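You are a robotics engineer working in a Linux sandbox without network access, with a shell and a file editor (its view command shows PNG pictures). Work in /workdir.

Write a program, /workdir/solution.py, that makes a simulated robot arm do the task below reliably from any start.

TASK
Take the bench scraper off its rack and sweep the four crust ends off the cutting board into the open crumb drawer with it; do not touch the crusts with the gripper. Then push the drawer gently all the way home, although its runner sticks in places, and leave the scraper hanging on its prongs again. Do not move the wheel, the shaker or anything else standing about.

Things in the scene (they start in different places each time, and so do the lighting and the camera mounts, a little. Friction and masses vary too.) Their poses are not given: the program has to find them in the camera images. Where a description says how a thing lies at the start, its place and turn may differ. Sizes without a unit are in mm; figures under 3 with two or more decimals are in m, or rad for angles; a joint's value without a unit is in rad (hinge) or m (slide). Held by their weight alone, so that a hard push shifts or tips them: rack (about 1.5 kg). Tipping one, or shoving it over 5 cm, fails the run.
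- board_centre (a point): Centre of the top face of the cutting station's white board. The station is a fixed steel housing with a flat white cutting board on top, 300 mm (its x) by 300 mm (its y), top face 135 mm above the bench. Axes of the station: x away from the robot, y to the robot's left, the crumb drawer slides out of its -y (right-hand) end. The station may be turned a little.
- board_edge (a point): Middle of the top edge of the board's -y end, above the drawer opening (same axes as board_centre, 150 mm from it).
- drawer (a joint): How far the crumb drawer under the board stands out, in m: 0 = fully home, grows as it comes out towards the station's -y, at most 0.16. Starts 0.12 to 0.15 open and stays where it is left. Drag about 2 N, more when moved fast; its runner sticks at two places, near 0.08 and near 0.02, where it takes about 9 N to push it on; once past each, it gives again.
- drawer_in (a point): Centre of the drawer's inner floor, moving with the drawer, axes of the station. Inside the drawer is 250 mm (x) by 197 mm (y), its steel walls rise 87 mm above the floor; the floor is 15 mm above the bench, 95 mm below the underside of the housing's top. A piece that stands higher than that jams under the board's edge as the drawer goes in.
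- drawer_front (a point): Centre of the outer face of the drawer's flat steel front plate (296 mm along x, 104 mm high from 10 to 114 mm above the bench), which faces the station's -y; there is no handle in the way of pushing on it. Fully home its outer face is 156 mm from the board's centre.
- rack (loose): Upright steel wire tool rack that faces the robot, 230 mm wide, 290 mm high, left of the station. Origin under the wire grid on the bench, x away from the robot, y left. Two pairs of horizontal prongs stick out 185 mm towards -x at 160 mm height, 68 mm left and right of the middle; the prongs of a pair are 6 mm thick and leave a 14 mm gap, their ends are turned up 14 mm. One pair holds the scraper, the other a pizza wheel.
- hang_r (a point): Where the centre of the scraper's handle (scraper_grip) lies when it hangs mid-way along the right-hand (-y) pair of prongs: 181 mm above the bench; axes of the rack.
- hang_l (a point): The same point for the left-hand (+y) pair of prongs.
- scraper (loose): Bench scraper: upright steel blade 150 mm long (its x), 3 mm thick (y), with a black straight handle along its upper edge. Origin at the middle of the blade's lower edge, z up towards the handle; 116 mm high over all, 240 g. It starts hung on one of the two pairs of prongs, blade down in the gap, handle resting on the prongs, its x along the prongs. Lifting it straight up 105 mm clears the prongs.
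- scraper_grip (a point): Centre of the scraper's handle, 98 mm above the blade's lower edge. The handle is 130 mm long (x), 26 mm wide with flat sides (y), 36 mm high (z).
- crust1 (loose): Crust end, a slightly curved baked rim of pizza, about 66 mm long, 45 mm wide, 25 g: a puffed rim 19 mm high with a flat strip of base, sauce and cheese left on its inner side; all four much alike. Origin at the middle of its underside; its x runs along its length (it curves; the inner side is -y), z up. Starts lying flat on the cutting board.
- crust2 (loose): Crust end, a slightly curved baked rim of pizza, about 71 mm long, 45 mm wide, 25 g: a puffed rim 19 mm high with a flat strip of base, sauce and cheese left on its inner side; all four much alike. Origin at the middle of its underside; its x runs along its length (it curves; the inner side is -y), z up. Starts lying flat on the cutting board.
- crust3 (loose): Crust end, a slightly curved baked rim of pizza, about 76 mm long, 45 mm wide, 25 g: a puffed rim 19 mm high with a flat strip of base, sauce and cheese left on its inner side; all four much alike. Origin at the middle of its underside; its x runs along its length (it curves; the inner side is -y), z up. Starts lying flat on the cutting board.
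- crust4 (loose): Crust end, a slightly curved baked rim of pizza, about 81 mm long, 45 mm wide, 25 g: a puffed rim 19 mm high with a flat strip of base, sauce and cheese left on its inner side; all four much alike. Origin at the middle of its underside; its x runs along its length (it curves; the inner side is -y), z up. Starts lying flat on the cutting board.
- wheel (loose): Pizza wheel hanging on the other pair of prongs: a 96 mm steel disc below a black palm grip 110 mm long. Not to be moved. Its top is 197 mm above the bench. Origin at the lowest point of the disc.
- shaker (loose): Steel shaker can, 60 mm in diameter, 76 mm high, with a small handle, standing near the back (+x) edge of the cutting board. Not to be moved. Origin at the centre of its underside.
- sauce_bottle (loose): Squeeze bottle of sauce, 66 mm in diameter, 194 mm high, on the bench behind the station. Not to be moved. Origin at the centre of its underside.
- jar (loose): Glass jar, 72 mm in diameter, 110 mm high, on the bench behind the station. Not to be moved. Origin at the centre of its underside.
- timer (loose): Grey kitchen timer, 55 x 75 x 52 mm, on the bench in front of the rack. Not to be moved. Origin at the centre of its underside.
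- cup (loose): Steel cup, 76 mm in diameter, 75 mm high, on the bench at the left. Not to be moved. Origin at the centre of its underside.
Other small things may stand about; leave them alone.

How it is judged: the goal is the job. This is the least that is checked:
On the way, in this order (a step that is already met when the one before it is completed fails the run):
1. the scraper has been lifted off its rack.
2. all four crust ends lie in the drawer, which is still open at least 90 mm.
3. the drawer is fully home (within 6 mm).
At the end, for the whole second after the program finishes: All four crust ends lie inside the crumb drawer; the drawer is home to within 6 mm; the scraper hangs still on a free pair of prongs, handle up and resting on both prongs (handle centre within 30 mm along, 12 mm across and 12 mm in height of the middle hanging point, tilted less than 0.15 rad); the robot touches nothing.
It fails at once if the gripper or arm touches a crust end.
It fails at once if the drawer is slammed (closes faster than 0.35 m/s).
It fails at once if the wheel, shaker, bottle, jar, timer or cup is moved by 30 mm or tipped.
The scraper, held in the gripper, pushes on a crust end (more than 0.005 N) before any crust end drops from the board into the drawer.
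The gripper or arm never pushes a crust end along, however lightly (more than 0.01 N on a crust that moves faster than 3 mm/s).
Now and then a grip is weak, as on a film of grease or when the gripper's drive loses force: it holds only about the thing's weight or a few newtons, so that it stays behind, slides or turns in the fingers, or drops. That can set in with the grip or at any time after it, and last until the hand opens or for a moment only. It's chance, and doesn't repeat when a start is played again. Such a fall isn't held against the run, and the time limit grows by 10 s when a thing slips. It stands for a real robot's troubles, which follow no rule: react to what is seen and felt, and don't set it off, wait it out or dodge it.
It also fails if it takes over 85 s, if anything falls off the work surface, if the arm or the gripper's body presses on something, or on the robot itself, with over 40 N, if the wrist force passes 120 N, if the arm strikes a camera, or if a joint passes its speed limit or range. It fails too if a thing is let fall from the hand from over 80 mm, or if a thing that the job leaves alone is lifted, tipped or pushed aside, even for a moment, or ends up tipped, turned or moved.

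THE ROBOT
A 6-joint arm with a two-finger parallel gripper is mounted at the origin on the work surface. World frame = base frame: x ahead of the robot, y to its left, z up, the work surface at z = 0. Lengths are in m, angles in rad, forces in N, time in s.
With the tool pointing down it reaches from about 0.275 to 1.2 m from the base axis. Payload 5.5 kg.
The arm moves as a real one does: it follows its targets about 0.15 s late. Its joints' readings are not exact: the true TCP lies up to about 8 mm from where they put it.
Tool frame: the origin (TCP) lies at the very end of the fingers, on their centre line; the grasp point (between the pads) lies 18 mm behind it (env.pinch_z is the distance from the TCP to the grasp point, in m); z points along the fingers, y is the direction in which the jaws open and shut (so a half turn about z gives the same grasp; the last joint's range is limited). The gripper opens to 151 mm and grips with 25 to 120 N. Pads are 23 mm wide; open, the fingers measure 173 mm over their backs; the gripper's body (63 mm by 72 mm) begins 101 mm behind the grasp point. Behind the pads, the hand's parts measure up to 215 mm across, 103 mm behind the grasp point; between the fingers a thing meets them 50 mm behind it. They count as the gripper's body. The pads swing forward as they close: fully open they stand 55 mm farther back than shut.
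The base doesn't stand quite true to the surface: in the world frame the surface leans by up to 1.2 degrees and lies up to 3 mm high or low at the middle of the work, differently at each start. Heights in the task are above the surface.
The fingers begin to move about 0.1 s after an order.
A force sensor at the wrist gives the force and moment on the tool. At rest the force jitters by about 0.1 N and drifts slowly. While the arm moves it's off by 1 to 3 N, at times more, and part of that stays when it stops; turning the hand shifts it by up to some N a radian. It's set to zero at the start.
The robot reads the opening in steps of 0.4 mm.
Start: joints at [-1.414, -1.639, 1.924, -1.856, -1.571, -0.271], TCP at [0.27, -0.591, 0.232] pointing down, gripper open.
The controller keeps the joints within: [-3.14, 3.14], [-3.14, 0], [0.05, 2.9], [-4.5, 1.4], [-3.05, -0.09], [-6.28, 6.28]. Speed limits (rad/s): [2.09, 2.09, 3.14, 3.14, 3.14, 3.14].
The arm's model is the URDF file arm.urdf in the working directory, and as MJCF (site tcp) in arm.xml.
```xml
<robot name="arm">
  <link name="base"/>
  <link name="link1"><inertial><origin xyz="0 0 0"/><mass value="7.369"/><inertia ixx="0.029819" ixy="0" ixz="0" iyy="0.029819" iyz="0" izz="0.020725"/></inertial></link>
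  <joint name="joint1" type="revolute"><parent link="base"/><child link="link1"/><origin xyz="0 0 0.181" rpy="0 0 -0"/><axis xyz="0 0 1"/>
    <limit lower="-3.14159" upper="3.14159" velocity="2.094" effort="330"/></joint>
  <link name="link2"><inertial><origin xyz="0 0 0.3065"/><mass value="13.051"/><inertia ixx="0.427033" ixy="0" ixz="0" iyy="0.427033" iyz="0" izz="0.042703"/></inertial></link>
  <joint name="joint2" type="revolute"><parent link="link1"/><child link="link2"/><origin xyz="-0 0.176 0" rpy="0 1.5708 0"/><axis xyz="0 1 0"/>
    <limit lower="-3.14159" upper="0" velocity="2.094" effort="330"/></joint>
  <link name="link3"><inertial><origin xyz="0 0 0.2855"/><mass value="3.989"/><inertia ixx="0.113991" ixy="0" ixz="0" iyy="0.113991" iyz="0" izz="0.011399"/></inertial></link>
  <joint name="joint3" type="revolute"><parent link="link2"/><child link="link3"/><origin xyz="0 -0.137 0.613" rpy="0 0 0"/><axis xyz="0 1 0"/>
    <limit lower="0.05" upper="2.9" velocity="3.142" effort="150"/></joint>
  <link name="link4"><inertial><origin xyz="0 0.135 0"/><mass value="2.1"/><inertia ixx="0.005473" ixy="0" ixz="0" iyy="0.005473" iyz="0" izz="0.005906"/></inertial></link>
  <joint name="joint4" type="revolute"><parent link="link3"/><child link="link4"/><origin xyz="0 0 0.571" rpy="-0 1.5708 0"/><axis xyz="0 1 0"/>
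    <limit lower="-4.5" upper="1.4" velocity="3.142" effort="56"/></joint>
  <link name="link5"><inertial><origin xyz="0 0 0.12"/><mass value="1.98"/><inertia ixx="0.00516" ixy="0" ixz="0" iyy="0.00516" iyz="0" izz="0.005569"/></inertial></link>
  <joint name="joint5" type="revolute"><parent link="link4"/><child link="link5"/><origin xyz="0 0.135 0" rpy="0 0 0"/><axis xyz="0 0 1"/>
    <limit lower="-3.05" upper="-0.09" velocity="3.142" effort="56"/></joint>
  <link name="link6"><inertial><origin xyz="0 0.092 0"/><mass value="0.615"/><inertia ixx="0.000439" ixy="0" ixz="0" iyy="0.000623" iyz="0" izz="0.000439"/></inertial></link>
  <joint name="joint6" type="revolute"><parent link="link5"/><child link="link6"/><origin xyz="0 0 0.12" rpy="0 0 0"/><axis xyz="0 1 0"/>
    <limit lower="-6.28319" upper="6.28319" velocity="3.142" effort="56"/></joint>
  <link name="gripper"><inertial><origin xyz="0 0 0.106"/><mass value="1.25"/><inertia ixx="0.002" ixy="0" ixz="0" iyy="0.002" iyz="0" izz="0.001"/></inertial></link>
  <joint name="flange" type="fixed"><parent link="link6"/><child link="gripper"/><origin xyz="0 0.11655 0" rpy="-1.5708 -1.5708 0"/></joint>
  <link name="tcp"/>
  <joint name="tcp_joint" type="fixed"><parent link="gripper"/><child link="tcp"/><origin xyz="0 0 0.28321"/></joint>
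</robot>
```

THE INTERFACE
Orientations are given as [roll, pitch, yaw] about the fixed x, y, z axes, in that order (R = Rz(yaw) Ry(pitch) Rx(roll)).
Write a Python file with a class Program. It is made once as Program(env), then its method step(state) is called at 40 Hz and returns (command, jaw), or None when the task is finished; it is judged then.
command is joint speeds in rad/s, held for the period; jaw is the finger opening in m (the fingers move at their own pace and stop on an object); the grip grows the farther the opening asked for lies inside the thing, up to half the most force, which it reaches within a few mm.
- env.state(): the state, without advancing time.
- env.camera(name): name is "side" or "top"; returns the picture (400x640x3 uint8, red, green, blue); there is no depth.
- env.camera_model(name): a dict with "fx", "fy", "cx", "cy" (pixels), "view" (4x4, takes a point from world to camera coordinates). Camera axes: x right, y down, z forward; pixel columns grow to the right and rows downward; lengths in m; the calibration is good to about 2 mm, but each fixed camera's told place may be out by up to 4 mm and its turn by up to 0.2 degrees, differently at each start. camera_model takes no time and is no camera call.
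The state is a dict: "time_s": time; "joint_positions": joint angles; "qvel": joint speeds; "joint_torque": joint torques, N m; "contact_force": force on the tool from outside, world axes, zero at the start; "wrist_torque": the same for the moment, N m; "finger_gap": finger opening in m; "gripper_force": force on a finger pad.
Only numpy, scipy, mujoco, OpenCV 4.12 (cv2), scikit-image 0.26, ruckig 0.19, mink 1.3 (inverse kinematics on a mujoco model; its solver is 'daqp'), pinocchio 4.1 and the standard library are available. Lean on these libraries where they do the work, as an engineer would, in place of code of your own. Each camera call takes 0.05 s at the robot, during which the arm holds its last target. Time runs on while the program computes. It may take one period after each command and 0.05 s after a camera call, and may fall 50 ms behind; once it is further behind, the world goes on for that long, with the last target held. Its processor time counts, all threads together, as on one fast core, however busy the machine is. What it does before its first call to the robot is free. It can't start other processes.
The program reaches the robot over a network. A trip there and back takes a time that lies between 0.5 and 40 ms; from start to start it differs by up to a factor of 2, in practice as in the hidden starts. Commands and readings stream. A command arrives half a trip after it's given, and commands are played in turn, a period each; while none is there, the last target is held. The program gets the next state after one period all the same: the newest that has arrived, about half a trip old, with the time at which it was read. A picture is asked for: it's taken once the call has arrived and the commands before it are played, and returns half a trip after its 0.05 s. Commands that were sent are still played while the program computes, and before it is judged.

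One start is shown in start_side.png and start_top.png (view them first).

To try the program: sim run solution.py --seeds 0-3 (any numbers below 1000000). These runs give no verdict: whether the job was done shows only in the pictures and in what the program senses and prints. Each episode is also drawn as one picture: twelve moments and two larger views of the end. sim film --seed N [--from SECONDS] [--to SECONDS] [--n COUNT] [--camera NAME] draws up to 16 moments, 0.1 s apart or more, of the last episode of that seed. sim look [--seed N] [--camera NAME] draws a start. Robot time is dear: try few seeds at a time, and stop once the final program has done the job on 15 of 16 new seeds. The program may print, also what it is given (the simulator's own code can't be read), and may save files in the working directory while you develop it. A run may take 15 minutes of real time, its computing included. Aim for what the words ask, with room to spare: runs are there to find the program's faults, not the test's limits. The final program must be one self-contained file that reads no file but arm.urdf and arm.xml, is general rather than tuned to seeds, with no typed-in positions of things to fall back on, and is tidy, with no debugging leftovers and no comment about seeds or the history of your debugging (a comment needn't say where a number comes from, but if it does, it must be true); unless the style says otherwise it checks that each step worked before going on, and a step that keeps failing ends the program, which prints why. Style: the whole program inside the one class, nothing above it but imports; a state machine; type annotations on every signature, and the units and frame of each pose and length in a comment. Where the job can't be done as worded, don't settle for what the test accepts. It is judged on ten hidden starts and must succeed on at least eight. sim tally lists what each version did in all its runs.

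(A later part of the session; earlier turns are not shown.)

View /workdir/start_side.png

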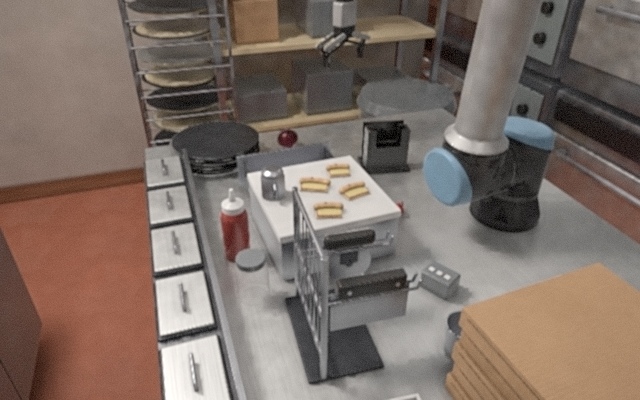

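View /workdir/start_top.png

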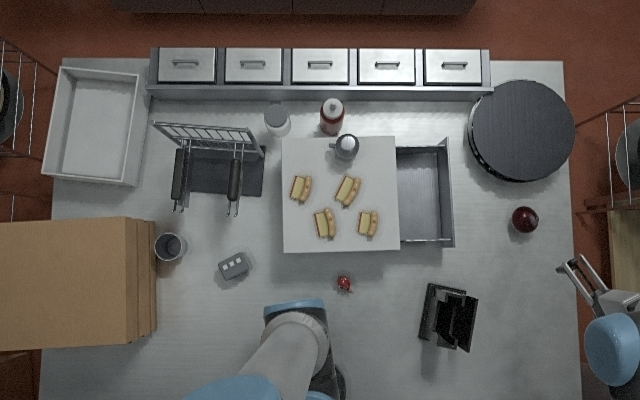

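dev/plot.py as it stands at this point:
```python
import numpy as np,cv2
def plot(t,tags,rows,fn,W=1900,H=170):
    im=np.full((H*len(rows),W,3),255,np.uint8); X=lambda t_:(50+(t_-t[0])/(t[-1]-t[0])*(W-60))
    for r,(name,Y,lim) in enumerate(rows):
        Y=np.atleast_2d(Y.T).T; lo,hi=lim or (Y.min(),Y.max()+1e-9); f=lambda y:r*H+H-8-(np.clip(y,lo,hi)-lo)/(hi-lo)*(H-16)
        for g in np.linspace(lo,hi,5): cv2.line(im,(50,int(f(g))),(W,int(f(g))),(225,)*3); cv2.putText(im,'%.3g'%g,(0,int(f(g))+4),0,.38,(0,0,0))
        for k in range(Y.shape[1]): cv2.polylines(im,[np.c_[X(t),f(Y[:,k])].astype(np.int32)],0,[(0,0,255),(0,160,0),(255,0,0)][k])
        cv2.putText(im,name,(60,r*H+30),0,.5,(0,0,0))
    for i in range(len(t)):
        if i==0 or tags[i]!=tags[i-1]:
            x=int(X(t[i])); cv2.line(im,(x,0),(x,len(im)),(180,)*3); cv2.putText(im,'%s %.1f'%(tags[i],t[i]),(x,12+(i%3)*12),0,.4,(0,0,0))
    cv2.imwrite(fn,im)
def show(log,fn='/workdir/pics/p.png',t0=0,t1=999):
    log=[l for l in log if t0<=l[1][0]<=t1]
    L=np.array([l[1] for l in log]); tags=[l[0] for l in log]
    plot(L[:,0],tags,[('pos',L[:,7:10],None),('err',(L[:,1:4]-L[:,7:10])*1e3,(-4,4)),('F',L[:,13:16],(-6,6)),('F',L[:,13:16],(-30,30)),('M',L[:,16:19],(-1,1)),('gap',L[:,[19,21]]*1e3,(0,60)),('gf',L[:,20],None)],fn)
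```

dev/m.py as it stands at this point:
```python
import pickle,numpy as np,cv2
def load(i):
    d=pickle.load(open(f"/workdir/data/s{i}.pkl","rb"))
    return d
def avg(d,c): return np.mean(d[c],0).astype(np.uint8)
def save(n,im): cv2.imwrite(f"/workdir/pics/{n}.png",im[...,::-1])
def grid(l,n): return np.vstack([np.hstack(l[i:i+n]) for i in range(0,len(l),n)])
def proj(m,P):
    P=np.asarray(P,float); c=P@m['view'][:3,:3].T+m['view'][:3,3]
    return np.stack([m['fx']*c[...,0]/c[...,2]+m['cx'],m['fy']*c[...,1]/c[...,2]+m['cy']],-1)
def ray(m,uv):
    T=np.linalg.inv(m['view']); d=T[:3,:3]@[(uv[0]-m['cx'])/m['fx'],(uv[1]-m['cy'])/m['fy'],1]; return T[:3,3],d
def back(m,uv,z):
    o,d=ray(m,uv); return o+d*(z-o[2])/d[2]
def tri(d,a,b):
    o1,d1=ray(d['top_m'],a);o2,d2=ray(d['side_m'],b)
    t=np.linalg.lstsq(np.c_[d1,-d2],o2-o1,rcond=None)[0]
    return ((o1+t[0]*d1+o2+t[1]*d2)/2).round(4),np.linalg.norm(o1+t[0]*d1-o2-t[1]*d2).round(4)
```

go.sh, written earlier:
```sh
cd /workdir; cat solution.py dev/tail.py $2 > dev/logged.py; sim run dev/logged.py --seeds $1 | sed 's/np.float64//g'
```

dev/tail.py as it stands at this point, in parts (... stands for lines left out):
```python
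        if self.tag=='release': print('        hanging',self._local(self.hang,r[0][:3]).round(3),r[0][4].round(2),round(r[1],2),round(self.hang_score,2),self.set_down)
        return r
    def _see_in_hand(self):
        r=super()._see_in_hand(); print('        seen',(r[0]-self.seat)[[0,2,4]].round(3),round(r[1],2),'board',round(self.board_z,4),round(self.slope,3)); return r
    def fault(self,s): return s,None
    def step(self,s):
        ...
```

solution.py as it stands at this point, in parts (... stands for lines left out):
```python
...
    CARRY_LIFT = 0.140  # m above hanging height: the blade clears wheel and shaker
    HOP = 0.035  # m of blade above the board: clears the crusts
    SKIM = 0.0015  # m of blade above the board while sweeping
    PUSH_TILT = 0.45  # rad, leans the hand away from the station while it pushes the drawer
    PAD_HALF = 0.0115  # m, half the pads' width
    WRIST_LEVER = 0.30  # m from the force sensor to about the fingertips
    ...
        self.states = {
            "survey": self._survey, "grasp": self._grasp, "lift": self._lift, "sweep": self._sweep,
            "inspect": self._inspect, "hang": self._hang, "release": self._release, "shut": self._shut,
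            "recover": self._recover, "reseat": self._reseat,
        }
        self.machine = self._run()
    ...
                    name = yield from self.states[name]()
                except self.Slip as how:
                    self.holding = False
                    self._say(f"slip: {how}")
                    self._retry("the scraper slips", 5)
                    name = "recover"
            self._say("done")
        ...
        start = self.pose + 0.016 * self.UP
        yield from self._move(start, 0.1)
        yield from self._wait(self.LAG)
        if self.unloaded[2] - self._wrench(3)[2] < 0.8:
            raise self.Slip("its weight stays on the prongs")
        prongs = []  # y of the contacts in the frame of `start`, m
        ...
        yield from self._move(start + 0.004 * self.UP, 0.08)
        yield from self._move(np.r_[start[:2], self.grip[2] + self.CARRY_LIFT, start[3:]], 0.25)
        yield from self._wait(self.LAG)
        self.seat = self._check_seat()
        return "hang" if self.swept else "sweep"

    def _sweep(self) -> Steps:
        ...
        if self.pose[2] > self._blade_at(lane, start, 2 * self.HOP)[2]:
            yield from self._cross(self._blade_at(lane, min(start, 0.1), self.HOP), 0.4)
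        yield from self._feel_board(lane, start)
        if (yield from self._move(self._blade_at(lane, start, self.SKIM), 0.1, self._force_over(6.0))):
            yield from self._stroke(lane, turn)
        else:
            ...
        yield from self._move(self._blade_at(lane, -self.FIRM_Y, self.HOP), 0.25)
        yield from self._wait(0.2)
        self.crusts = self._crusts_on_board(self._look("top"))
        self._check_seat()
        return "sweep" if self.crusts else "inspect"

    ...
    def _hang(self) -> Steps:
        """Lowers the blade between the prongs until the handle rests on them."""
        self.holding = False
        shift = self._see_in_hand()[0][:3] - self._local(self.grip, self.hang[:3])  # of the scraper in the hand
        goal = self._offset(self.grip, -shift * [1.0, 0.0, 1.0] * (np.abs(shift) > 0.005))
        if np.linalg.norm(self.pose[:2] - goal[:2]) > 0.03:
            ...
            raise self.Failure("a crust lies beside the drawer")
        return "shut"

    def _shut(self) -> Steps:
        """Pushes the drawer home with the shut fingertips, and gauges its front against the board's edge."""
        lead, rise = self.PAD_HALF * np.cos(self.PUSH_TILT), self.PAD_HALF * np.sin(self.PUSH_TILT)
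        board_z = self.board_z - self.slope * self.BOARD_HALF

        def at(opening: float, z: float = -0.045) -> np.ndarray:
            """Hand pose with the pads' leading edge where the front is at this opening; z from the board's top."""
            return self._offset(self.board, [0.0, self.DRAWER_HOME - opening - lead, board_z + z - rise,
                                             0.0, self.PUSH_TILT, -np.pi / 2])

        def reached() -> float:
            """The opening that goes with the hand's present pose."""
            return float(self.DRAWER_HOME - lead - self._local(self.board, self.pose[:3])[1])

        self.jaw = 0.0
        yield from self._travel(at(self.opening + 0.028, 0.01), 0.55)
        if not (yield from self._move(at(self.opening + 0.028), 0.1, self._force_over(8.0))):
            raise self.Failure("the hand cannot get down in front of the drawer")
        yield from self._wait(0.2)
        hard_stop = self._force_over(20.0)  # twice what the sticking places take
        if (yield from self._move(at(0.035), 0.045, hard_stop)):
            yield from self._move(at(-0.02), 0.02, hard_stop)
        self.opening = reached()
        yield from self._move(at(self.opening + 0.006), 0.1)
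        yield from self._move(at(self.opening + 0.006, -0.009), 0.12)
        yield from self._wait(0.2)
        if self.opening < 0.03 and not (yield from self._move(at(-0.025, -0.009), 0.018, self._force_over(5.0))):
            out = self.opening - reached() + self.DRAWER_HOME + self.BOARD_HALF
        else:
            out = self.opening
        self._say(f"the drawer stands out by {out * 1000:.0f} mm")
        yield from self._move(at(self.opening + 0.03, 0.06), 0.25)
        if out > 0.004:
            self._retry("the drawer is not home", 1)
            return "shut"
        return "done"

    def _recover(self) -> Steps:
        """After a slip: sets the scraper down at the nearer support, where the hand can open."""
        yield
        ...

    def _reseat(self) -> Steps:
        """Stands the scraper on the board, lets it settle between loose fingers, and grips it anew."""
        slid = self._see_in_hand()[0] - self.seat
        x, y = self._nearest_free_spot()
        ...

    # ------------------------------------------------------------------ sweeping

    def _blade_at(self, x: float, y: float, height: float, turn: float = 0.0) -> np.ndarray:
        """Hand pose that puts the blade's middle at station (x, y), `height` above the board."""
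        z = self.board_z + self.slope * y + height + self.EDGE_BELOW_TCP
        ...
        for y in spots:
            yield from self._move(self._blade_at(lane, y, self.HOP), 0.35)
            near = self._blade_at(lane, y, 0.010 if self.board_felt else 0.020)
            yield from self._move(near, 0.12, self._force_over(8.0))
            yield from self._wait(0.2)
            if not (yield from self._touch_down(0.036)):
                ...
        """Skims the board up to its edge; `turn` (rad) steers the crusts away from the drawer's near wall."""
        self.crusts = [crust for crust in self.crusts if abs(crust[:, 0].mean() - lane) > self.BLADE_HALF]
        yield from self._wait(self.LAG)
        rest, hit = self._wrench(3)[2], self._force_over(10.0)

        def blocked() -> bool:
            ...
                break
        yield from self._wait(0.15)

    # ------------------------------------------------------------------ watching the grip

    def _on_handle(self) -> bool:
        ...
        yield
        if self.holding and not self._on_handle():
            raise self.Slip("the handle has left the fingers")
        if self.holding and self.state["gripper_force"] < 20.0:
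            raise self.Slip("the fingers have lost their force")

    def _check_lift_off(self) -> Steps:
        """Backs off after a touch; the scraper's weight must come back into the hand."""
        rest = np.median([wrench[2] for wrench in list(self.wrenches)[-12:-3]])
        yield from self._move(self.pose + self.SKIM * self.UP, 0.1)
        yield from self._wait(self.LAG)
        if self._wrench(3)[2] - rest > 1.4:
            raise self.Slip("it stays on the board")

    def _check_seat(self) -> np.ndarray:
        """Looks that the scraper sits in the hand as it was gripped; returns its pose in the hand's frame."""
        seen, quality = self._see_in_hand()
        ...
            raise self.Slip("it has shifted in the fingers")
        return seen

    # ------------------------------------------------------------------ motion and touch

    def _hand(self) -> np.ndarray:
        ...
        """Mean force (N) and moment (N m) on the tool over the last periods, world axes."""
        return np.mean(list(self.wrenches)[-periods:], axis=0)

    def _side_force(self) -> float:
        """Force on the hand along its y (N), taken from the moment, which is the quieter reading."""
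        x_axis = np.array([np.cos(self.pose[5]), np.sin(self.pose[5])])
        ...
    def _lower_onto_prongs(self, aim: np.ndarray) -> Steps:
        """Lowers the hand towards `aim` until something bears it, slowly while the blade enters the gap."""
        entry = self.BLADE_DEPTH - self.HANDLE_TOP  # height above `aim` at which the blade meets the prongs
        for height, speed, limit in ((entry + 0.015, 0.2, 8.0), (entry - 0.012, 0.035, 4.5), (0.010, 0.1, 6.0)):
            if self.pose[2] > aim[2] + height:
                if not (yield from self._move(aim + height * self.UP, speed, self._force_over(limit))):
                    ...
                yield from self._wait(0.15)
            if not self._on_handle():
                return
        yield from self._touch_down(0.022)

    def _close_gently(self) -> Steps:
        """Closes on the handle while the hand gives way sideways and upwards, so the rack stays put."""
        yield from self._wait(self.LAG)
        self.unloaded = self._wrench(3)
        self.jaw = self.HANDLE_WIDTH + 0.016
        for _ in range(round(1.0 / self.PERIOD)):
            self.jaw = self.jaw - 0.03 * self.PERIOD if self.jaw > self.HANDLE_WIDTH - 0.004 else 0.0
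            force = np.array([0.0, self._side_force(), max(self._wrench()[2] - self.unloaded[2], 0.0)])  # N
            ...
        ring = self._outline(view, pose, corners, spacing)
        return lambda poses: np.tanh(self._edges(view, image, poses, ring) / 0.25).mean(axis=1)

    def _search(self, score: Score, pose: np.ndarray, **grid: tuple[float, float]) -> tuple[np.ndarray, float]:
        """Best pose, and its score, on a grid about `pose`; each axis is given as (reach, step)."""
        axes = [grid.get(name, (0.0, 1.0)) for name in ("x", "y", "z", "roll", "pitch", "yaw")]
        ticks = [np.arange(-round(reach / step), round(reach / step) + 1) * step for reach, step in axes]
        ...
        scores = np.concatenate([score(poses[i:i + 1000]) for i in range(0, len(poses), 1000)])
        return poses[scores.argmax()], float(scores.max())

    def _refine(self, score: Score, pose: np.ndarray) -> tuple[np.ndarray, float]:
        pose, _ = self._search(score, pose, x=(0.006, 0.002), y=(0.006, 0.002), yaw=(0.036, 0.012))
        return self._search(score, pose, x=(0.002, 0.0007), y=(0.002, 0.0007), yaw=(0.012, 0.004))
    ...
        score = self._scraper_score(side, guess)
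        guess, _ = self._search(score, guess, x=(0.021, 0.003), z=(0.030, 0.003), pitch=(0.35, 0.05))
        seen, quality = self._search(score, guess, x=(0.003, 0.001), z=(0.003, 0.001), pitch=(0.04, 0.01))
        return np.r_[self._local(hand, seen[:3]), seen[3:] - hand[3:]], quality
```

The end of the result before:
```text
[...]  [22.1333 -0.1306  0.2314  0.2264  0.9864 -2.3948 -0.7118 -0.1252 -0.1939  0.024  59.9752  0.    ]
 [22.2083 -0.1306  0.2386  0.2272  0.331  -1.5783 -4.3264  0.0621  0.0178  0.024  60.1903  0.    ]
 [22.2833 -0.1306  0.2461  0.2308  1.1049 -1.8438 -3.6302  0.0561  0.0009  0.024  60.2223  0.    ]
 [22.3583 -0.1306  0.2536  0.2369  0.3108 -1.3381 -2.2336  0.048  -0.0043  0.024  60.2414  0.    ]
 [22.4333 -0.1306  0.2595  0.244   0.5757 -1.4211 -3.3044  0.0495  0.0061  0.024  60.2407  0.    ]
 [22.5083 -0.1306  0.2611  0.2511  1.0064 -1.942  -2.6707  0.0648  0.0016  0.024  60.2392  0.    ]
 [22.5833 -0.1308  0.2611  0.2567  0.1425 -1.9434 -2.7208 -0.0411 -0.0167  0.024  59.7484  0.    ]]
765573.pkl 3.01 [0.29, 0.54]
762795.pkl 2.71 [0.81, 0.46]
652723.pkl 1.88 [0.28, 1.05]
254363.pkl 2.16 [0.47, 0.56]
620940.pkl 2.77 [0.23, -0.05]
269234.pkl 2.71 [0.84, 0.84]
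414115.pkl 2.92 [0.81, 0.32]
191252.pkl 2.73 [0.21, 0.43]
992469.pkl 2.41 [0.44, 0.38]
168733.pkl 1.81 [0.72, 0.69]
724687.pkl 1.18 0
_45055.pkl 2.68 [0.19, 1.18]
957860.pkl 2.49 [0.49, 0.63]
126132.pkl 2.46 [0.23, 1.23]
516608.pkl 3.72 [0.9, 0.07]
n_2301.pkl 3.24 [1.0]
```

```bash
cd /workdir/dev; python -c "
from plot import *;from m import *
import glob
np.set_printoptions(suppress=True,linewidth=200,precision=4)
log,im,_=pickle.load(open('../data/run_2301.pkl','rb')); show(log,t0=17,t1=30)
S=[i for i in im if i[1]=='side'][2:5]
l=[]
for t,c,h,rgb,m in S:
  u=proj(m,h[:3]).astype(int); l.append(cv2.resize(rgb[u[1]-40:u[1]+60,u[0]-50:u[0]+50],None,fx=6,fy=6,interpolation=cv2.INTER_CUBIC))
save('a',np.hstack(l))
for f in glob.glob('../data/run_*'):
  log,im,_=pickle.load(open(f,'rb')); S=np.array([x[1] for x in log if x[0]=='sweep'])
  if len(S):
    st=(S[:,3]<S[:,3].min()+.008)&(np.gradient(S[:,2])<-.001); runs=np.split(np.where(st)[0],np.where(np.diff(np.where(st)[0])>20)[0]+1)
    print([round(float(np.convolve(S[r[0]:r[-1],15],np.ones(10)/10,'valid').max()-np.median(S[r[0]-120:r[0],15])),2) for r in runs if len(r)>20],end='')
"
```

View /workdir/pics/p.png

View /workdir/pics/a.png

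```text
[0.3, 0.38][0.66, 0.36][0.43, 0.63][0.46, 0.44][0.18, 0.25][0.74, 0.77][0.77, 0.5][0.32, 0.44][0.26, 0.31][0.62, 0.74][0.28, 0.69][0.49, 0.58][0.46, 0.89][0.68, 0.47][0.75]
```

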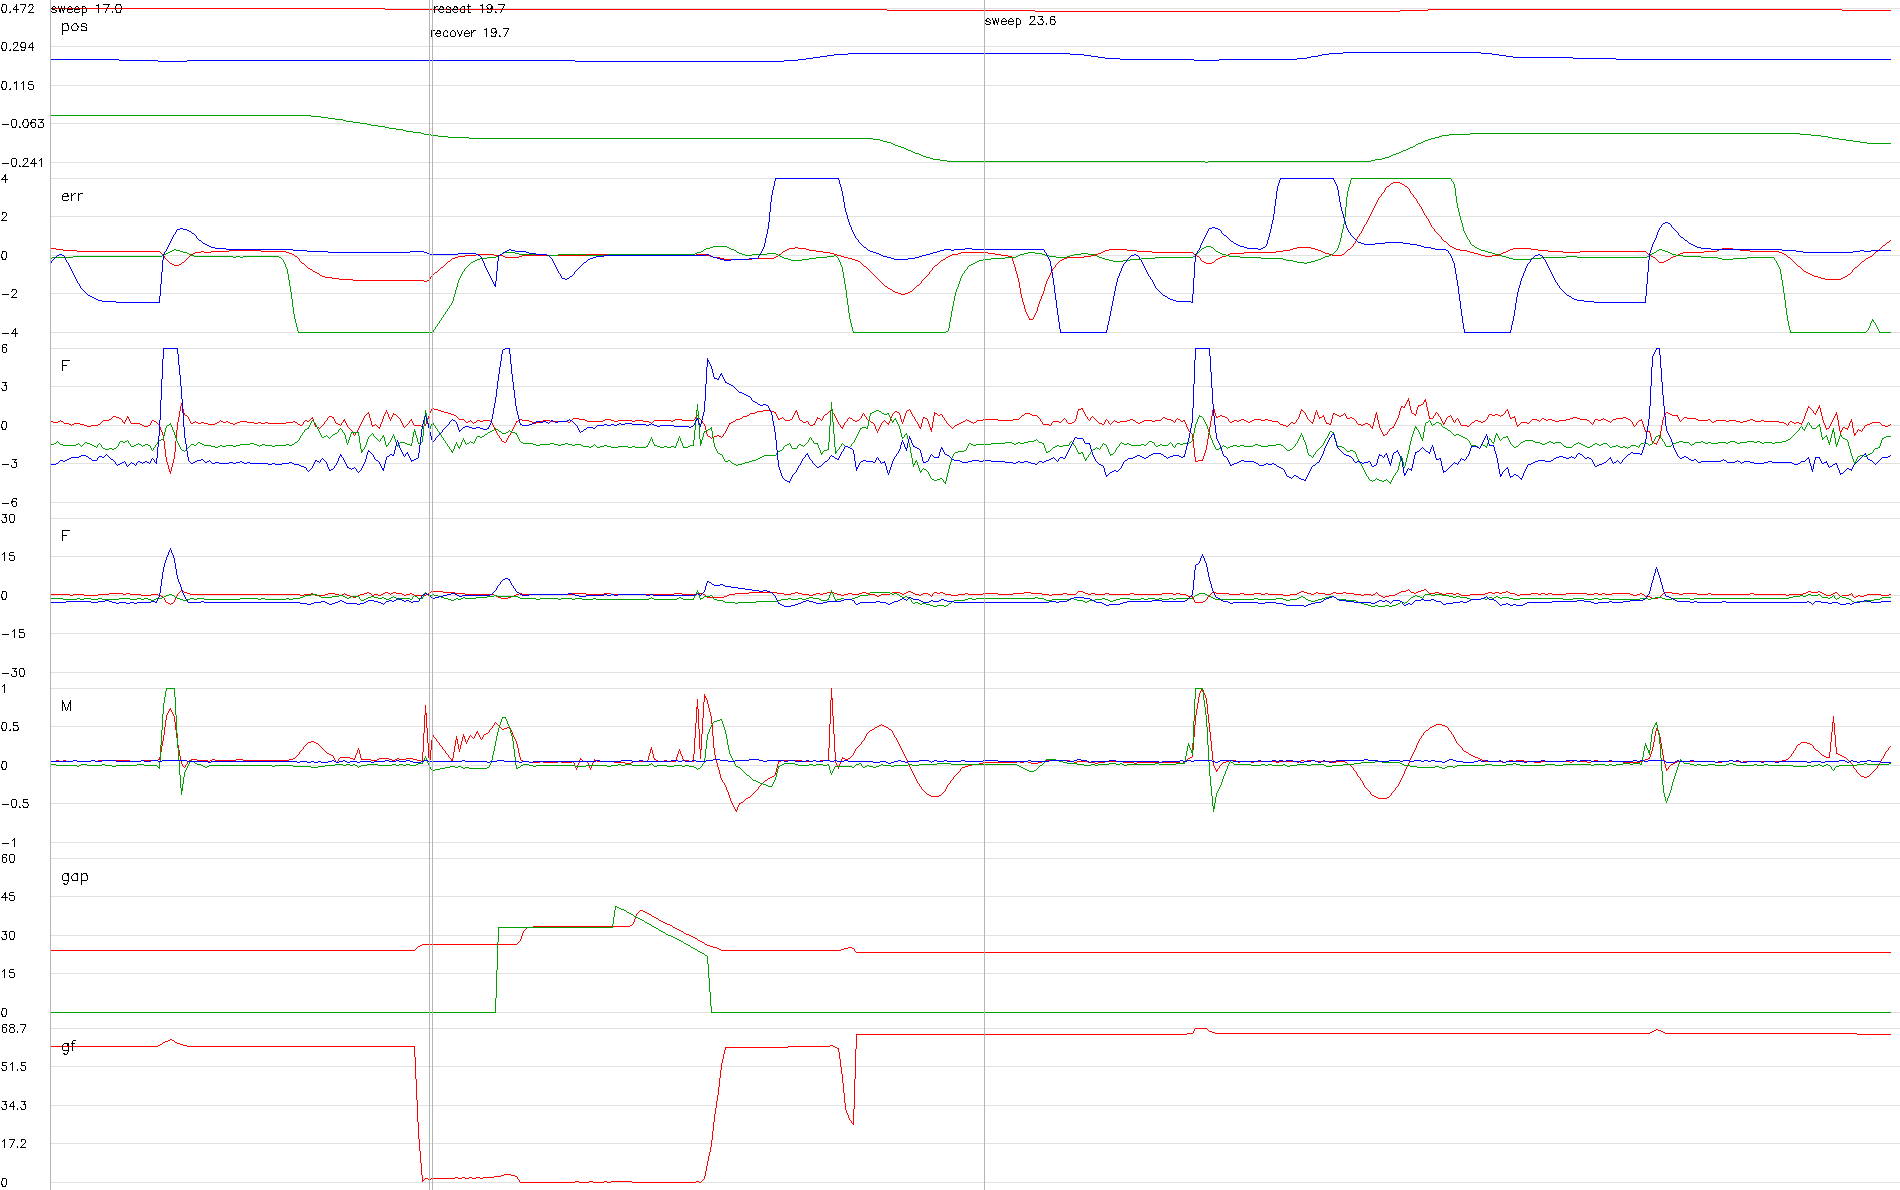

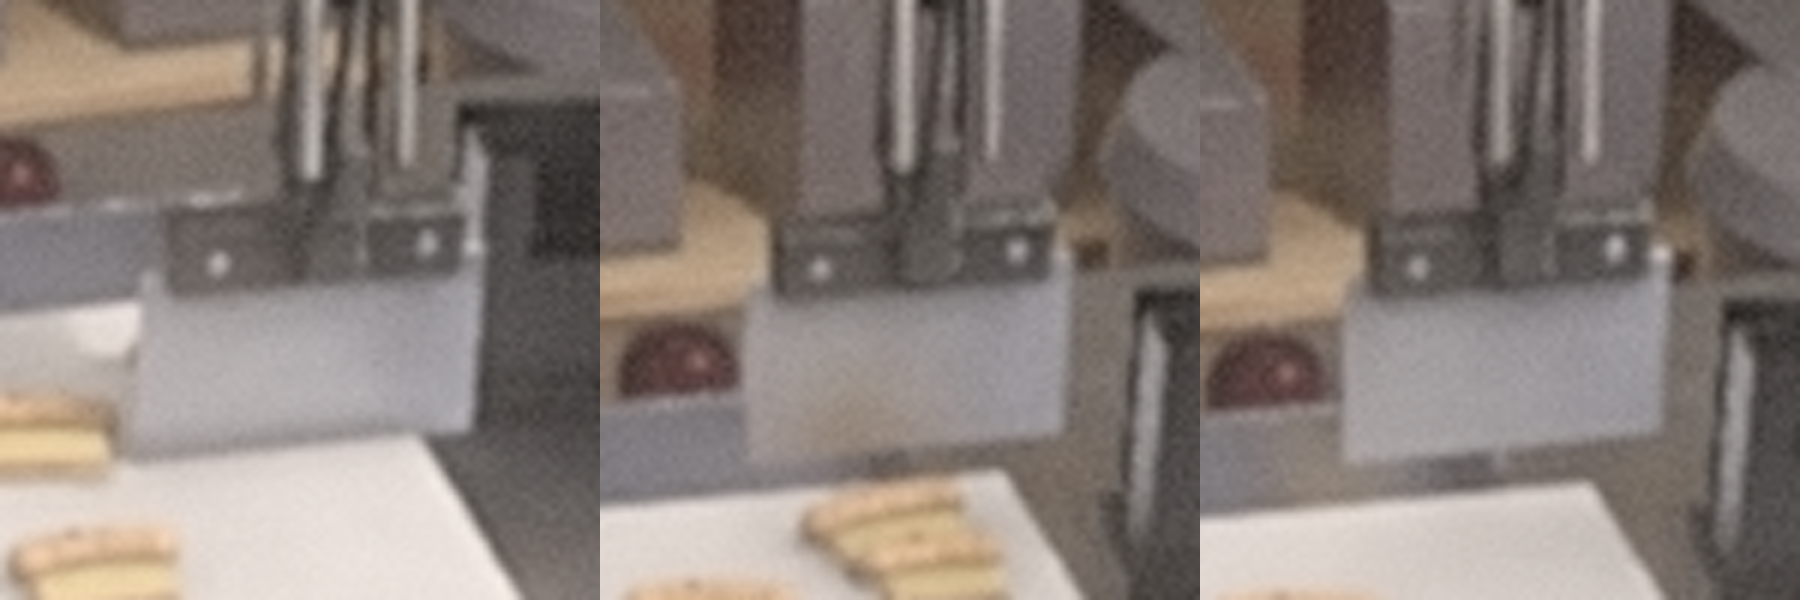

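```bash
cd /workdir; python - <<'E'
s=open('solution.py').read()
def between(a,b,new):
    global s
    i=s.index(a); j=s.index(b,i) if b else len(s); s=s[:i]+new+s[j:]
def rep(a,b,n=1):
    global s
    assert s.count(a)==n,(a,s.count(a)); s=s.replace(a,b)
rep("maxlen=40","maxlen=120")
rep("self._wrench(3)[2] < 0.8","self._wrench(3)[2] < 1.2")
rep('self.state["gripper_force"] < 20.0','self.state["gripper_force"] < 45.0')
rep("        rest = np.median([wrench[2] for wrench in list(self.wrenches)[-12:-3]])\n","        rest = self._usual_fz()\n")
rep("rest, hit = self._wrench(3)[2], self._force_over(10.0)","rest, hit = self._usual_fz(), self._force_over(10.0)")
rep("    def _side_force",'''    def _usual_fz(self) -> float:
        """Vertical force reading (N) over the last seconds, brief contacts left out."""
        return float(np.median([wrench[2] for wrench in self.wrenches]))

    def _side_force''')
rep("        self.jaw = self.HANDLE_WIDTH + 0.016\n","        self.jaw = min(self.jaw, self.HANDLE_WIDTH + 0.016)\n")
rep("self._move(near, 0.12, self._force_over(8.0))","self._move(near, self.FEEL_SPEED, self._force_over(6.0))")
rep("self.SKIM), 0.1, self._force_over(6.0))","self.SKIM), self.FEEL_SPEED, self._force_over(6.0))")
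rep("(0.010, 0.1, 6.0)","(0.010, self.FEEL_SPEED, 6.0)")
rep("        for height, speed, limit in ((entry + 0.015, 0.2, 8.0), (entry - 0.012, 0.035, 4.5), (0.010, self.FEEL_SPEED, 6.0)):",
"        legs = ((entry + 0.015, 0.12, 8.0), (entry - 0.012, 0.035, 4.5), (0.010, self.FEEL_SPEED, 6.0))\n        for height, speed, limit in legs:  # m, m/s, N")
rep("yield from self._touch_down(0.022)","yield from self._touch_down(max(self.pose[2] - aim[2], 0.0) + 0.008)")
rep("    PUSH_TILT =","    FEEL_SPEED = 0.06  # m/s where an early contact is possible\n    PUSH_TILT =")
rep("self._see_in_hand()[0]","self._see_in_hand()",3)
rep("self.seat = self._check_seat()","self.seat = self._check_seat(0.016)")
rep("        self._check_seat()\n","        self._check_seat(0.011)\n")
between("    def _check_seat","    # ------------------------------------------------------------------ motion",'''    def _check_seat(self, tolerance: float) -> np.ndarray:
        """Looks that the scraper has not moved in the hand by more than `tolerance` (m); returns its pose there."""
        seen = self._see_in_hand()
        moved = np.abs(seen - self.seat)
        if max(moved[0], moved[2]) > tolerance or moved[4] > 0.1:
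            raise self.Slip("it has shifted in the fingers")
        return seen

''')
rep('''-> tuple[np.ndarray, float]:
        """Pose of the scraper in the hand's frame, from the side camera, and the score of that fit."""''','''-> np.ndarray:
        """Pose of the scraper in the hand's frame from the side camera; the last known one if it is unclear."""''')
rep("        return np.r_[self._local(hand, seen[:3]), seen[3:] - hand[3:]], quality","        return np.r_[self._local(hand, seen[:3]), seen[3:] - hand[3:]] if quality > 0.4 else self.seat")
between("    def _shut(self)","    def _recover",'''    def _shut(self) -> Steps:
        """Pushes the drawer in with the shut fingertips until it stops."""
        self.jaw = 0.0
        yield from self._travel(self._pusher_at(self.opening + 0.028, 0.01), 0.55)
        if not (yield from self._move(self._pusher_at(self.opening + 0.028), self.FEEL_SPEED, self._force_over(8.0))):
            raise self.Failure("the hand cannot get down in front of the drawer")
        yield from self._wait(0.2)
        hard_stop = self._force_over(20.0)  # about twice what the sticking places take
        if (yield from self._move(self._pusher_at(min(self.opening, 0.035)), 0.045, hard_stop)):
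            yield from self._move(self._pusher_at(-0.02), 0.02, hard_stop)
        self.opening = self._pusher_opening()
        return "gauge"

    def _gauge(self) -> Steps:
        """Checks that the drawer is home by feeling the board's edge above its front, then withdraws."""
        back = self.opening + 0.006
        yield from self._move(self._pusher_at(back), 0.1)
        home = self.opening < 0.014  # as far as cameras and joint readings can tell
        for z in (-0.010, -0.018) if self.opening < 0.03 else ():
            yield from self._move(self._pusher_at(back, z), 0.12)
            yield from self._wait(0.2)
            if not (yield from self._move(self._pusher_at(back - 0.028, z), 0.018, self._force_over(5.0))):
                out = self.opening - self._pusher_opening() + self.DRAWER_HOME + self.BOARD_HALF
                if out > -0.003:  # any less, and the fingers met the front plate again, not the edge
                    home = out < 0.004
                    self._say(f"the drawer is {abs(out) * 1000:.1f} mm from home")
                break
            yield from self._move(self._pusher_at(back, z), 0.12)
        yield from self._move(self._pusher_at(back + 0.025, 0.06), 0.25)
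        if not home:
            self._retry("the drawer is not home", 1)
            return "shut"
        return "done"

''')
rep('''            "recover": self._recover''','''            "gauge": self._gauge, "recover": self._recover''')
rep("    # ------------------------------------------------------------------ watching the grip",'''    # ------------------------------------------------------------------ pushing the drawer

    def _pusher_at(self, opening: float, z: float = -0.045) -> np.ndarray:
        """Hand pose with the pads' leading edge where the front is at this opening, `z` above the board's top."""
        lead, rise = self.PAD_HALF * np.cos(self.PUSH_TILT), self.PAD_HALF * np.sin(self.PUSH_TILT)
        board_z = self.board_z - self.slope * self.BOARD_HALF
        return self._offset(self.board, [0.0, self.DRAWER_HOME - opening - lead, board_z + z - rise,
                                         0.0, self.PUSH_TILT, -np.pi / 2])

    def _pusher_opening(self) -> float:
        """The drawer opening (m) that goes with the hand's present pose."""
        shut, now = self._local(self.board, np.array([self._pusher_at(0.0)[:3], self.pose[:3]]))
        return float(shut[1] - now[1])

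    # ------------------------------------------------------------------ watching the grip''')
rep('''                    self._say(f"slip: {how}")
                    self._retry("the scraper slips", 5)''','''                    self._say(f"slip: {how}")
                    self._retry("the scraper does not stay in the hand", 4)''')
open('solution.py','w').write(s)
E
sed -i "s/print('        seen',(r\[0\]-self.seat)\[\[0,2,4\]\].round(3),round(r\[1\],2),/print('        seen',(r-self.seat)[[0,2,4]].round(3),r is not self.seat,/" dev/tail.py
cat > dev/f_A.py <<'E'
    on=None; over=False
    def fault(self,s):
        if self.on is None and self.tag=='lift': self.on=1
        if self.on and (self.jaw>.03 or self._hand()[2]>self.grip[2]+.035): self.over=True
        if self.on is None or self.over: return s,None
        s['gripper_force']=60.
        return s,.0263
E
cat > dev/f_C.py <<'E'
    on=None; over=False
    def fault(self,s):
        if self.on is None and self.tag=='sweep' and self.strokes==2 and self._local(self.board,self.pose[:3])[1]>0: self.on=s['time_s']; print('   FAULT',self.on)
        if self.on is None or s['time_s']-self.on>.6: return s,None
        s['gripper_force']=60.
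        return s,(.0266 if s['time_s']-self.on<.11 else None)
E
bash dev/go.sh 7 dev/f_A.py; bash dev/go.sh 15 dev/f_C.py; cat solution.py | sed -n 60,330p
```

```text
seed 7: ran (62.93 s, 0.57 s of it while the program computed)
  peaks (forces smoothed over 0.04 s; joint_speed as a share of its limit): {'wrist_N': 28.58, 'joint_speed': 0.67}
  printed:
      0.0 s  survey
      3.1 s  grasp
      7.7 s  lift
      9.3 s  slip: the fingers have lost their force
      9.3 s  the scraper does not stay in the hand; trying again
      9.3 s  recover
      9.4 s  hang
            seen [0. 0. 0.] False board 0.0 0.0
      9.9 s  release
            hanging [ 0.     0.    -0.004] 0.04 0.51 0.56 False
     11.1 s  grasp
     16.2 s  lift
            seen [-0.    -0.002 -0.01 ] True board 0.0 0.0
     19.2 s  sweep
            seen [0.004 0.001 0.01 ] True board 0.004 0.016
     31.8 s  sweep
            seen [0.005 0.001 0.02 ] True board 0.0049 0.016
     42.3 s  inspect
     44.8 s  hang
            seen [-0.    -0.001  0.02 ] True board 0.0049 0.016
     48.8 s  release
            hanging [0.003 0.    0.   ] 0.04 0.55 0.56 True
     50.3 s  shut
     59.2 s  gauge
     61.0 s  the drawer is 0.9 mm from home
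     61.6 s  done
    log 595505
seed 7 drawn, picture: /workdir/pics/film_34_7.png
1 run
seed 15: ran (31.1 s, 0.32 s of it while the program computed)
  peaks (forces smoothed over 0.04 s; joint_speed as a share of its limit): {'wrist_N': 16.57, 'joint_speed': 0.69}
  printed:
      0.0 s  survey
      3.0 s  grasp
      7.8 s  lift
            seen [-0.001 -0.003  0.   ] True board 0.0 0.0
     11.0 s  sweep
            seen [ 0.002 -0.001 -0.01 ] True board 0.0149 0.03
     23.2 s  sweep
       FAULT 27.375
     27.7 s  slip: the handle has left the fingers
     27.7 s  the scraper does not stay in the hand; trying again
     27.7 s  recover
     27.7 s  release
            hanging [ 0.012 -0.    -0.012] 0.0 0.3 0.69 False
     29.6 s  giving up in 'release': the scraper has fallen and is not on its prongs
    log 491662
seed 15 drawn, picture: /workdir/pics/film_35_15.png
1 run

    class Failure(Exception):
        """The job cannot go on; the message says why."""

    class Slip(Exception):
        """The scraper is not held as it should be; the message says how that shows."""

    def __init__(self, env: Any) -> None:
        self.env = env
        model = mujoco.MjModel.from_xml_path("arm.xml")
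        self.target = mink.Configuration(model)
        self.reading = mink.Configuration(model)
        self.task = mink.FrameTask("tcp", "site", position_cost=1.0, orientation_cost=1.0)
        speeds = 0.8 * np.array([2.09, 2.09, 3.14, 3.14, 3.14, 3.14])  # rad/s
        self.limits = [mink.ConfigurationLimit(model),
                       mink.VelocityLimit(model, {f"joint{i + 1}": v for i, v in enumerate(speeds)})]
        self.fingers_down = Rotation.from_euler("x", np.pi)

        self.state = env.state()
        self.target.update(self.state["joint_positions"])
        self.pose = self._hand()  # commanded hand pose
        self.jaw = float(self.state["finger_gap"])  # commanded opening, m
        self.wrenches: deque[np.ndarray] = deque(maxlen=120)  # world force and moment, newest last
        self.tries: dict[str, int] = {}

        self.board = np.zeros(6)  # pose of the station frame
        self.shaker = np.zeros(2)  # x, y in the station frame
        self.crusts: list[np.ndarray] = []  # per crust on the board: x, y of its points in the station frame
        self.opening = 0.0  # of the drawer, m
        self.board_z = 0.0  # station z at which the board is felt to lie at y = 0, m
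        self.board_felt = False
        self.slope = 0.0  # of the board along its y as felt, m per m
        self.hang = np.zeros(6)  # pose of a scraper hanging mid-way, as the side camera places it
        self.hang_score = 0.0  # how well the hanging scraper matched its model at the start
        self.along = 0.0  # how far the scraper hangs from there along the prongs, m
        self.grip = np.zeros(6)  # hand pose that holds a scraper hanging mid-way
        self.seat = np.zeros(6)  # pose of the scraper in the hand's frame, as seen when last gripped
        self.unloaded = np.zeros(6)  # wrench reading just before the fingers last closed
        self.strokes = 0
        self.set_down = False  # the handle was felt to rest on the prongs
        self.holding = False  # the grip is being watched
        self.swept = False  # all crusts have been seen to be off the board
        self.spilt = False  # a crust has been seen beside the drawer

        self.states = {
            "survey": self._survey, "grasp": self._grasp, "lift": self._lift, "sweep": self._sweep,
            "inspect": self._inspect, "hang": self._hang, "release": self._release, "shut": self._shut,
            "gauge": self._gauge, "recover": self._recover, "reseat": self._reseat,
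        }
        self.machine = self._run()

    # ------------------------------------------------------------------ state machine

    def step(self, state: dict[str, Any]) -> Optional[tuple[np.ndarray, float]]:
        """Advances the state machine one period; returns joint speeds (rad/s) and jaw opening (m)."""
        self.state = state
        self.wrenches.append(np.r_[state["contact_force"], state["wrist_torque"]])
        try:
            next(self.machine)
        except StopIteration:
            return None
        turn = (Rotation.from_euler("xyz", self.pose[3:]) * self.fingers_down).as_matrix()
        self.task.set_target(mink.SE3.from_rotation_and_translation(mink.SO3.from_matrix(turn), self.pose[:3]))
        speeds = mink.solve_ik(self.target, [self.task], self.PERIOD, "daqp", damping=1e-8, limits=self.limits)
        self.target.integrate_inplace(speeds, self.PERIOD)
        return speeds, self.jaw

    def _run(self) -> Steps:
        name = "survey"
        try:
            while name != "done":
                self._say(name)
                try:
                    name = yield from self.states[name]()
                except self.Slip as how:
                    self.holding = False
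                    self._say(f"slip: {how}")
                    self._retry("the scraper does not stay in the hand", 4)
                    name = "recover"
            self._say("done")
        except self.Failure as why:
            self._say(f"giving up in '{name}': {why}")

    def _say(self, text: str) -> None:
        print(f"{self.state['time_s']:5.1f} s  {text}")

    def _retry(self, trouble: str, limit: int = 3) -> None:
        """Counts one more case of a trouble, and ends the job once there are more than `limit`."""
        self.tries[trouble] = self.tries.get(trouble, 0) + 1
        if self.tries[trouble] > limit:
            raise self.Failure(trouble)
        self._say(f"{trouble}; trying again")

    # ------------------------------------------------------------------ states

    def _survey(self) -> Steps:
        """Finds the station, shaker, crusts, drawer, rack and scraper, then goes to the rack."""
        top, side = self._look("top", 3), self._look("side", 3)
        trouble = self._find_station(top) or self._find_rack(top, side)
        if trouble:
            self._retry(trouble)
            yield from self._wait(0.2)
            return "survey"
        self.jaw = 0.0
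        yield from self._travel(self.grip + self.CARRY_LIFT * self.UP, 0.6)
        return "grasp"

    def _grasp(self) -> Steps:
        """Feels for the handle's top with shut fingers, then grips the handle at a known depth."""
        self.jaw = 0.0
        goal = self._offset(self.grip, [self.along, 0.0, 0.0])
        yield from self._move(goal + (self.GRIP_DEPTH + 0.020) * self.UP, 0.25)
        yield from self._wait(self.LAG)
        self.set_down = False
        if not (yield from self._touch_down(0.040)):
            self._retry("the scraper's handle is not felt where it was seen", 1)
            return "release"
        goal[2] = self.pose[2] - self.GRIP_DEPTH
        self.jaw = self.JAW_CLEAR
        yield from self._move(self.pose + 0.004 * self.UP, 0.1)
        yield from self._wait(0.3)
        if not (yield from self._move(goal, 0.08, self._force_over(6.0))):
            self._retry("the fingers are blocked beside the handle", 1)
            return "release"
        yield from self._close_gently()
        if not self._on_handle():
            self._retry("the fingers did not close on the handle")
            return "release"
        self.grip = self._offset(self.pose, [-self.along, 0.0, 0.0])
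        return "lift"

    def _lift(self) -> Steps:
        """Raises the scraper a little, feels for the middle of the prongs' gap, and lifts it clear."""
        self.holding = True
        self.seat = np.r_[self._local(self.grip, self.hang[:3]), np.zeros(3)]
        start = self.pose + 0.016 * self.UP
        yield from self._move(start, 0.1)
        yield from self._wait(self.LAG)
        if self.unloaded[2] - self._wrench(3)[2] < 1.2:
            raise self.Slip("its weight stays on the prongs")
        prongs = []  # y of the contacts in the frame of `start`, m
        for side in (1.0, -1.0):
            goal = self._offset(start, [0.0, side * 1.3 * self.PRONG_PLAY, 0.0])
            if not (yield from self._move(goal, 0.014, lambda: side * self._side_force() < -1.0)):
                prongs.append(self._local(start, self.pose[:3])[1])
        middle = [0.0, float(np.mean(prongs)) if len(prongs) == 2 else 0.0, 0.0]
        self.grip, start = self._offset(self.grip, middle), self._offset(start, middle)
        yield from self._move(start + 0.004 * self.UP, 0.08)
        yield from self._move(np.r_[start[:2], self.grip[2] + self.CARRY_LIFT, start[3:]], 0.25)
        yield from self._wait(self.LAG)
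        self.seat = self._check_seat(0.016)
        return "hang" if self.swept else "sweep"

    def _sweep(self) -> Steps:
        """Feels the board's height along one lane and sweeps that lane into the drawer."""
        self.strokes += 1
        if self.strokes > 6:
            raise self.Failure("crusts are still on the board after six strokes")
        lane, start, turn = self._plan_lane()
        if self.pose[2] > self._blade_at(lane, start, 2 * self.HOP)[2]:
            yield from self._cross(self._blade_at(lane, min(start, 0.1), self.HOP), 0.4)
        yield from self._feel_board(lane, start)
        if (yield from self._move(self._blade_at(lane, start, self.SKIM), self.FEEL_SPEED, self._force_over(6.0))):
            yield from self._stroke(lane, turn)
        else:
            self._retry("the blade came down on something", 2)
        yield from self._move(self.pose + 0.01 * self.UP, 0.25)
        yield from self._move(self._blade_at(lane, -self.FIRM_Y, self.HOP), 0.25)
        yield from self._wait(0.2)
        self.crusts = self._crusts_on_board(self._look("top"))
        self._check_seat(0.011)
        return "sweep" if self.crusts else "inspect"

    def _inspect(self) -> Steps:
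        """Carries the scraper to the rack, which gives the top camera a free view of the drawer."""
        yield from self._travel(self.grip + self.CARRY_LIFT * self.UP, 0.45)
        yield from self._wait(self.LAG)
        self._check_drawer()
        return "hang" if self.swept else "sweep"

    def _hang(self) -> Steps:
        """Lowers the blade between the prongs until the handle rests on them."""
        self.holding = False
        shift = self._see_in_hand()[:3] - self._local(self.grip, self.hang[:3])  # of the scraper in the hand
        goal = self._offset(self.grip, -shift * [1.0, 0.0, 1.0] * (np.abs(shift) > 0.005))
        if np.linalg.norm(self.pose[:2] - goal[:2]) > 0.03:
            yield from self._travel(goal + self.CARRY_LIFT * self.UP, 0.45)
        for aside in (0.0, 0.004, -0.004, 0.008, -0.008):  # m across the prongs
            aim = self._offset(goal, [0.0, aside, 0.0])
            yield from self._lower_onto_prongs(aim)
            if not self._on_handle() or self.pose[2] < aim[2] + 0.03:
                self.set_down = self._on_handle() and self.pose[2] < aim[2] + 0.008
                return "release"
            self._say("the blade met a prong")
            yield from self._move(np.r_[self.pose[:2], aim[2] + 0.096, self.pose[3:]], 0.1)
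        raise self.Failure("the blade does not go in between the prongs")

    def _release(self) -> Steps:
        """Opens the hand, raises it, and looks that the scraper hangs on its prongs."""
        self.holding = False
        self.jaw = self.JAW_CLEAR
        yield from self._wait(0.45)
        yield from self._travel(self.grip + self.CARRY_LIFT * self.UP, 0.35)
        yield from self._wait(0.1)
        seen, quality = self._search(self._scraper_score(self._look("side", 2), self.hang), self.hang,
                                     x=(0.03, 0.0015), z=(0.012, 0.002), pitch=(0.16, 0.04))
        if quality > 0.75 * self.hang_score:
            self.along, _, height = self._local(self.hang, seen[:3])
            askew = abs(self.along) > 0.02 or abs(height) > 0.009 or abs(seen[4]) > 0.1
        elif self.set_down:
            self.along, askew = 0.0, False
        else:
            raise self.Failure("the scraper has fallen and is not on its prongs")
        if not self.swept:
            return "grasp"
        if askew:
            self._retry("the scraper hangs askew", 1)
            return "grasp"
        if self.spilt:
            raise self.Failure("a crust lies beside the drawer")
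        return "shut"

    def _shut(self) -> Steps:
        """Pushes the drawer in with the shut fingertips until it stops."""
        self.jaw = 0.0
        yield from self._travel(self._pusher_at(self.opening + 0.028, 0.01), 0.55)
        if not (yield from self._move(self._pusher_at(self.opening + 0.028), self.FEEL_SPEED, self._force_over(8.0))):
            raise self.Failure("the hand cannot get down in front of the drawer")
        yield from self._wait(0.2)
        hard_stop = self._force_over(20.0)  # about twice what the sticking places take
        if (yield from self._move(self._pusher_at(min(self.opening, 0.035)), 0.045, hard_stop)):
            yield from self._move(self._pusher_at(-0.02), 0.02, hard_stop)
        self.opening = self._pusher_opening()
        return "gauge"

    def _gauge(self) -> Steps:
        """Checks that the drawer is home by feeling the board's edge above its front, then withdraws."""
        back = self.opening + 0.006
        yield from self._move(self._pusher_at(back), 0.1)
        home = self.opening < 0.014  # as far as cameras and joint readings can tell
        for z in (-0.010, -0.018) if self.opening < 0.03 else ():
            yield from self._move(self._pusher_at(back, z), 0.12)
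            yield from self._wait(0.2)
            if not (yield from self._move(self._pusher_at(back - 0.028, z), 0.018, self._force_over(5.0))):
                out = self.opening - self._pusher_opening() + self.DRAWER_HOME + self.BOARD_HALF
                if out > -0.003:  # any less, and the fingers met the front plate again, not the edge
                    home = out < 0.004
                    self._say(f"the drawer is {abs(out) * 1000:.1f} mm from home")
                break
            yield from self._move(self._pusher_at(back, z), 0.12)
        yield from self._move(self._pusher_at(back + 0.025, 0.06), 0.25)
        if not home:
            self._retry("the drawer is not home", 1)
            return "shut"
        return "done"

    def _recover(self) -> Steps:
        """After a slip: sets the scraper down at the nearer support, where the hand can open."""
        yield
        if not self._on_handle():
            return "release"
        return "hang" if self._local(self.board, self.pose[:3])[1] > self.BOARD_HALF + 0.02 else "reseat"

    def _reseat(self) -> Steps:
        """Stands the scraper on the board, lets it settle between loose fingers, and grips it anew."""
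        slid = self._see_in_hand() - self.seat
        x, y = self._nearest_free_spot()
        standing = self._blade_at(x, y, 0.0)
        clear = standing[2] - slid[2] + self.BLADE_HALF * abs(slid[4])  # hand z at which the blade should touch
        way = np.linalg.norm(standing[:2] - self.pose[:2])
        if way > 0.004:
```

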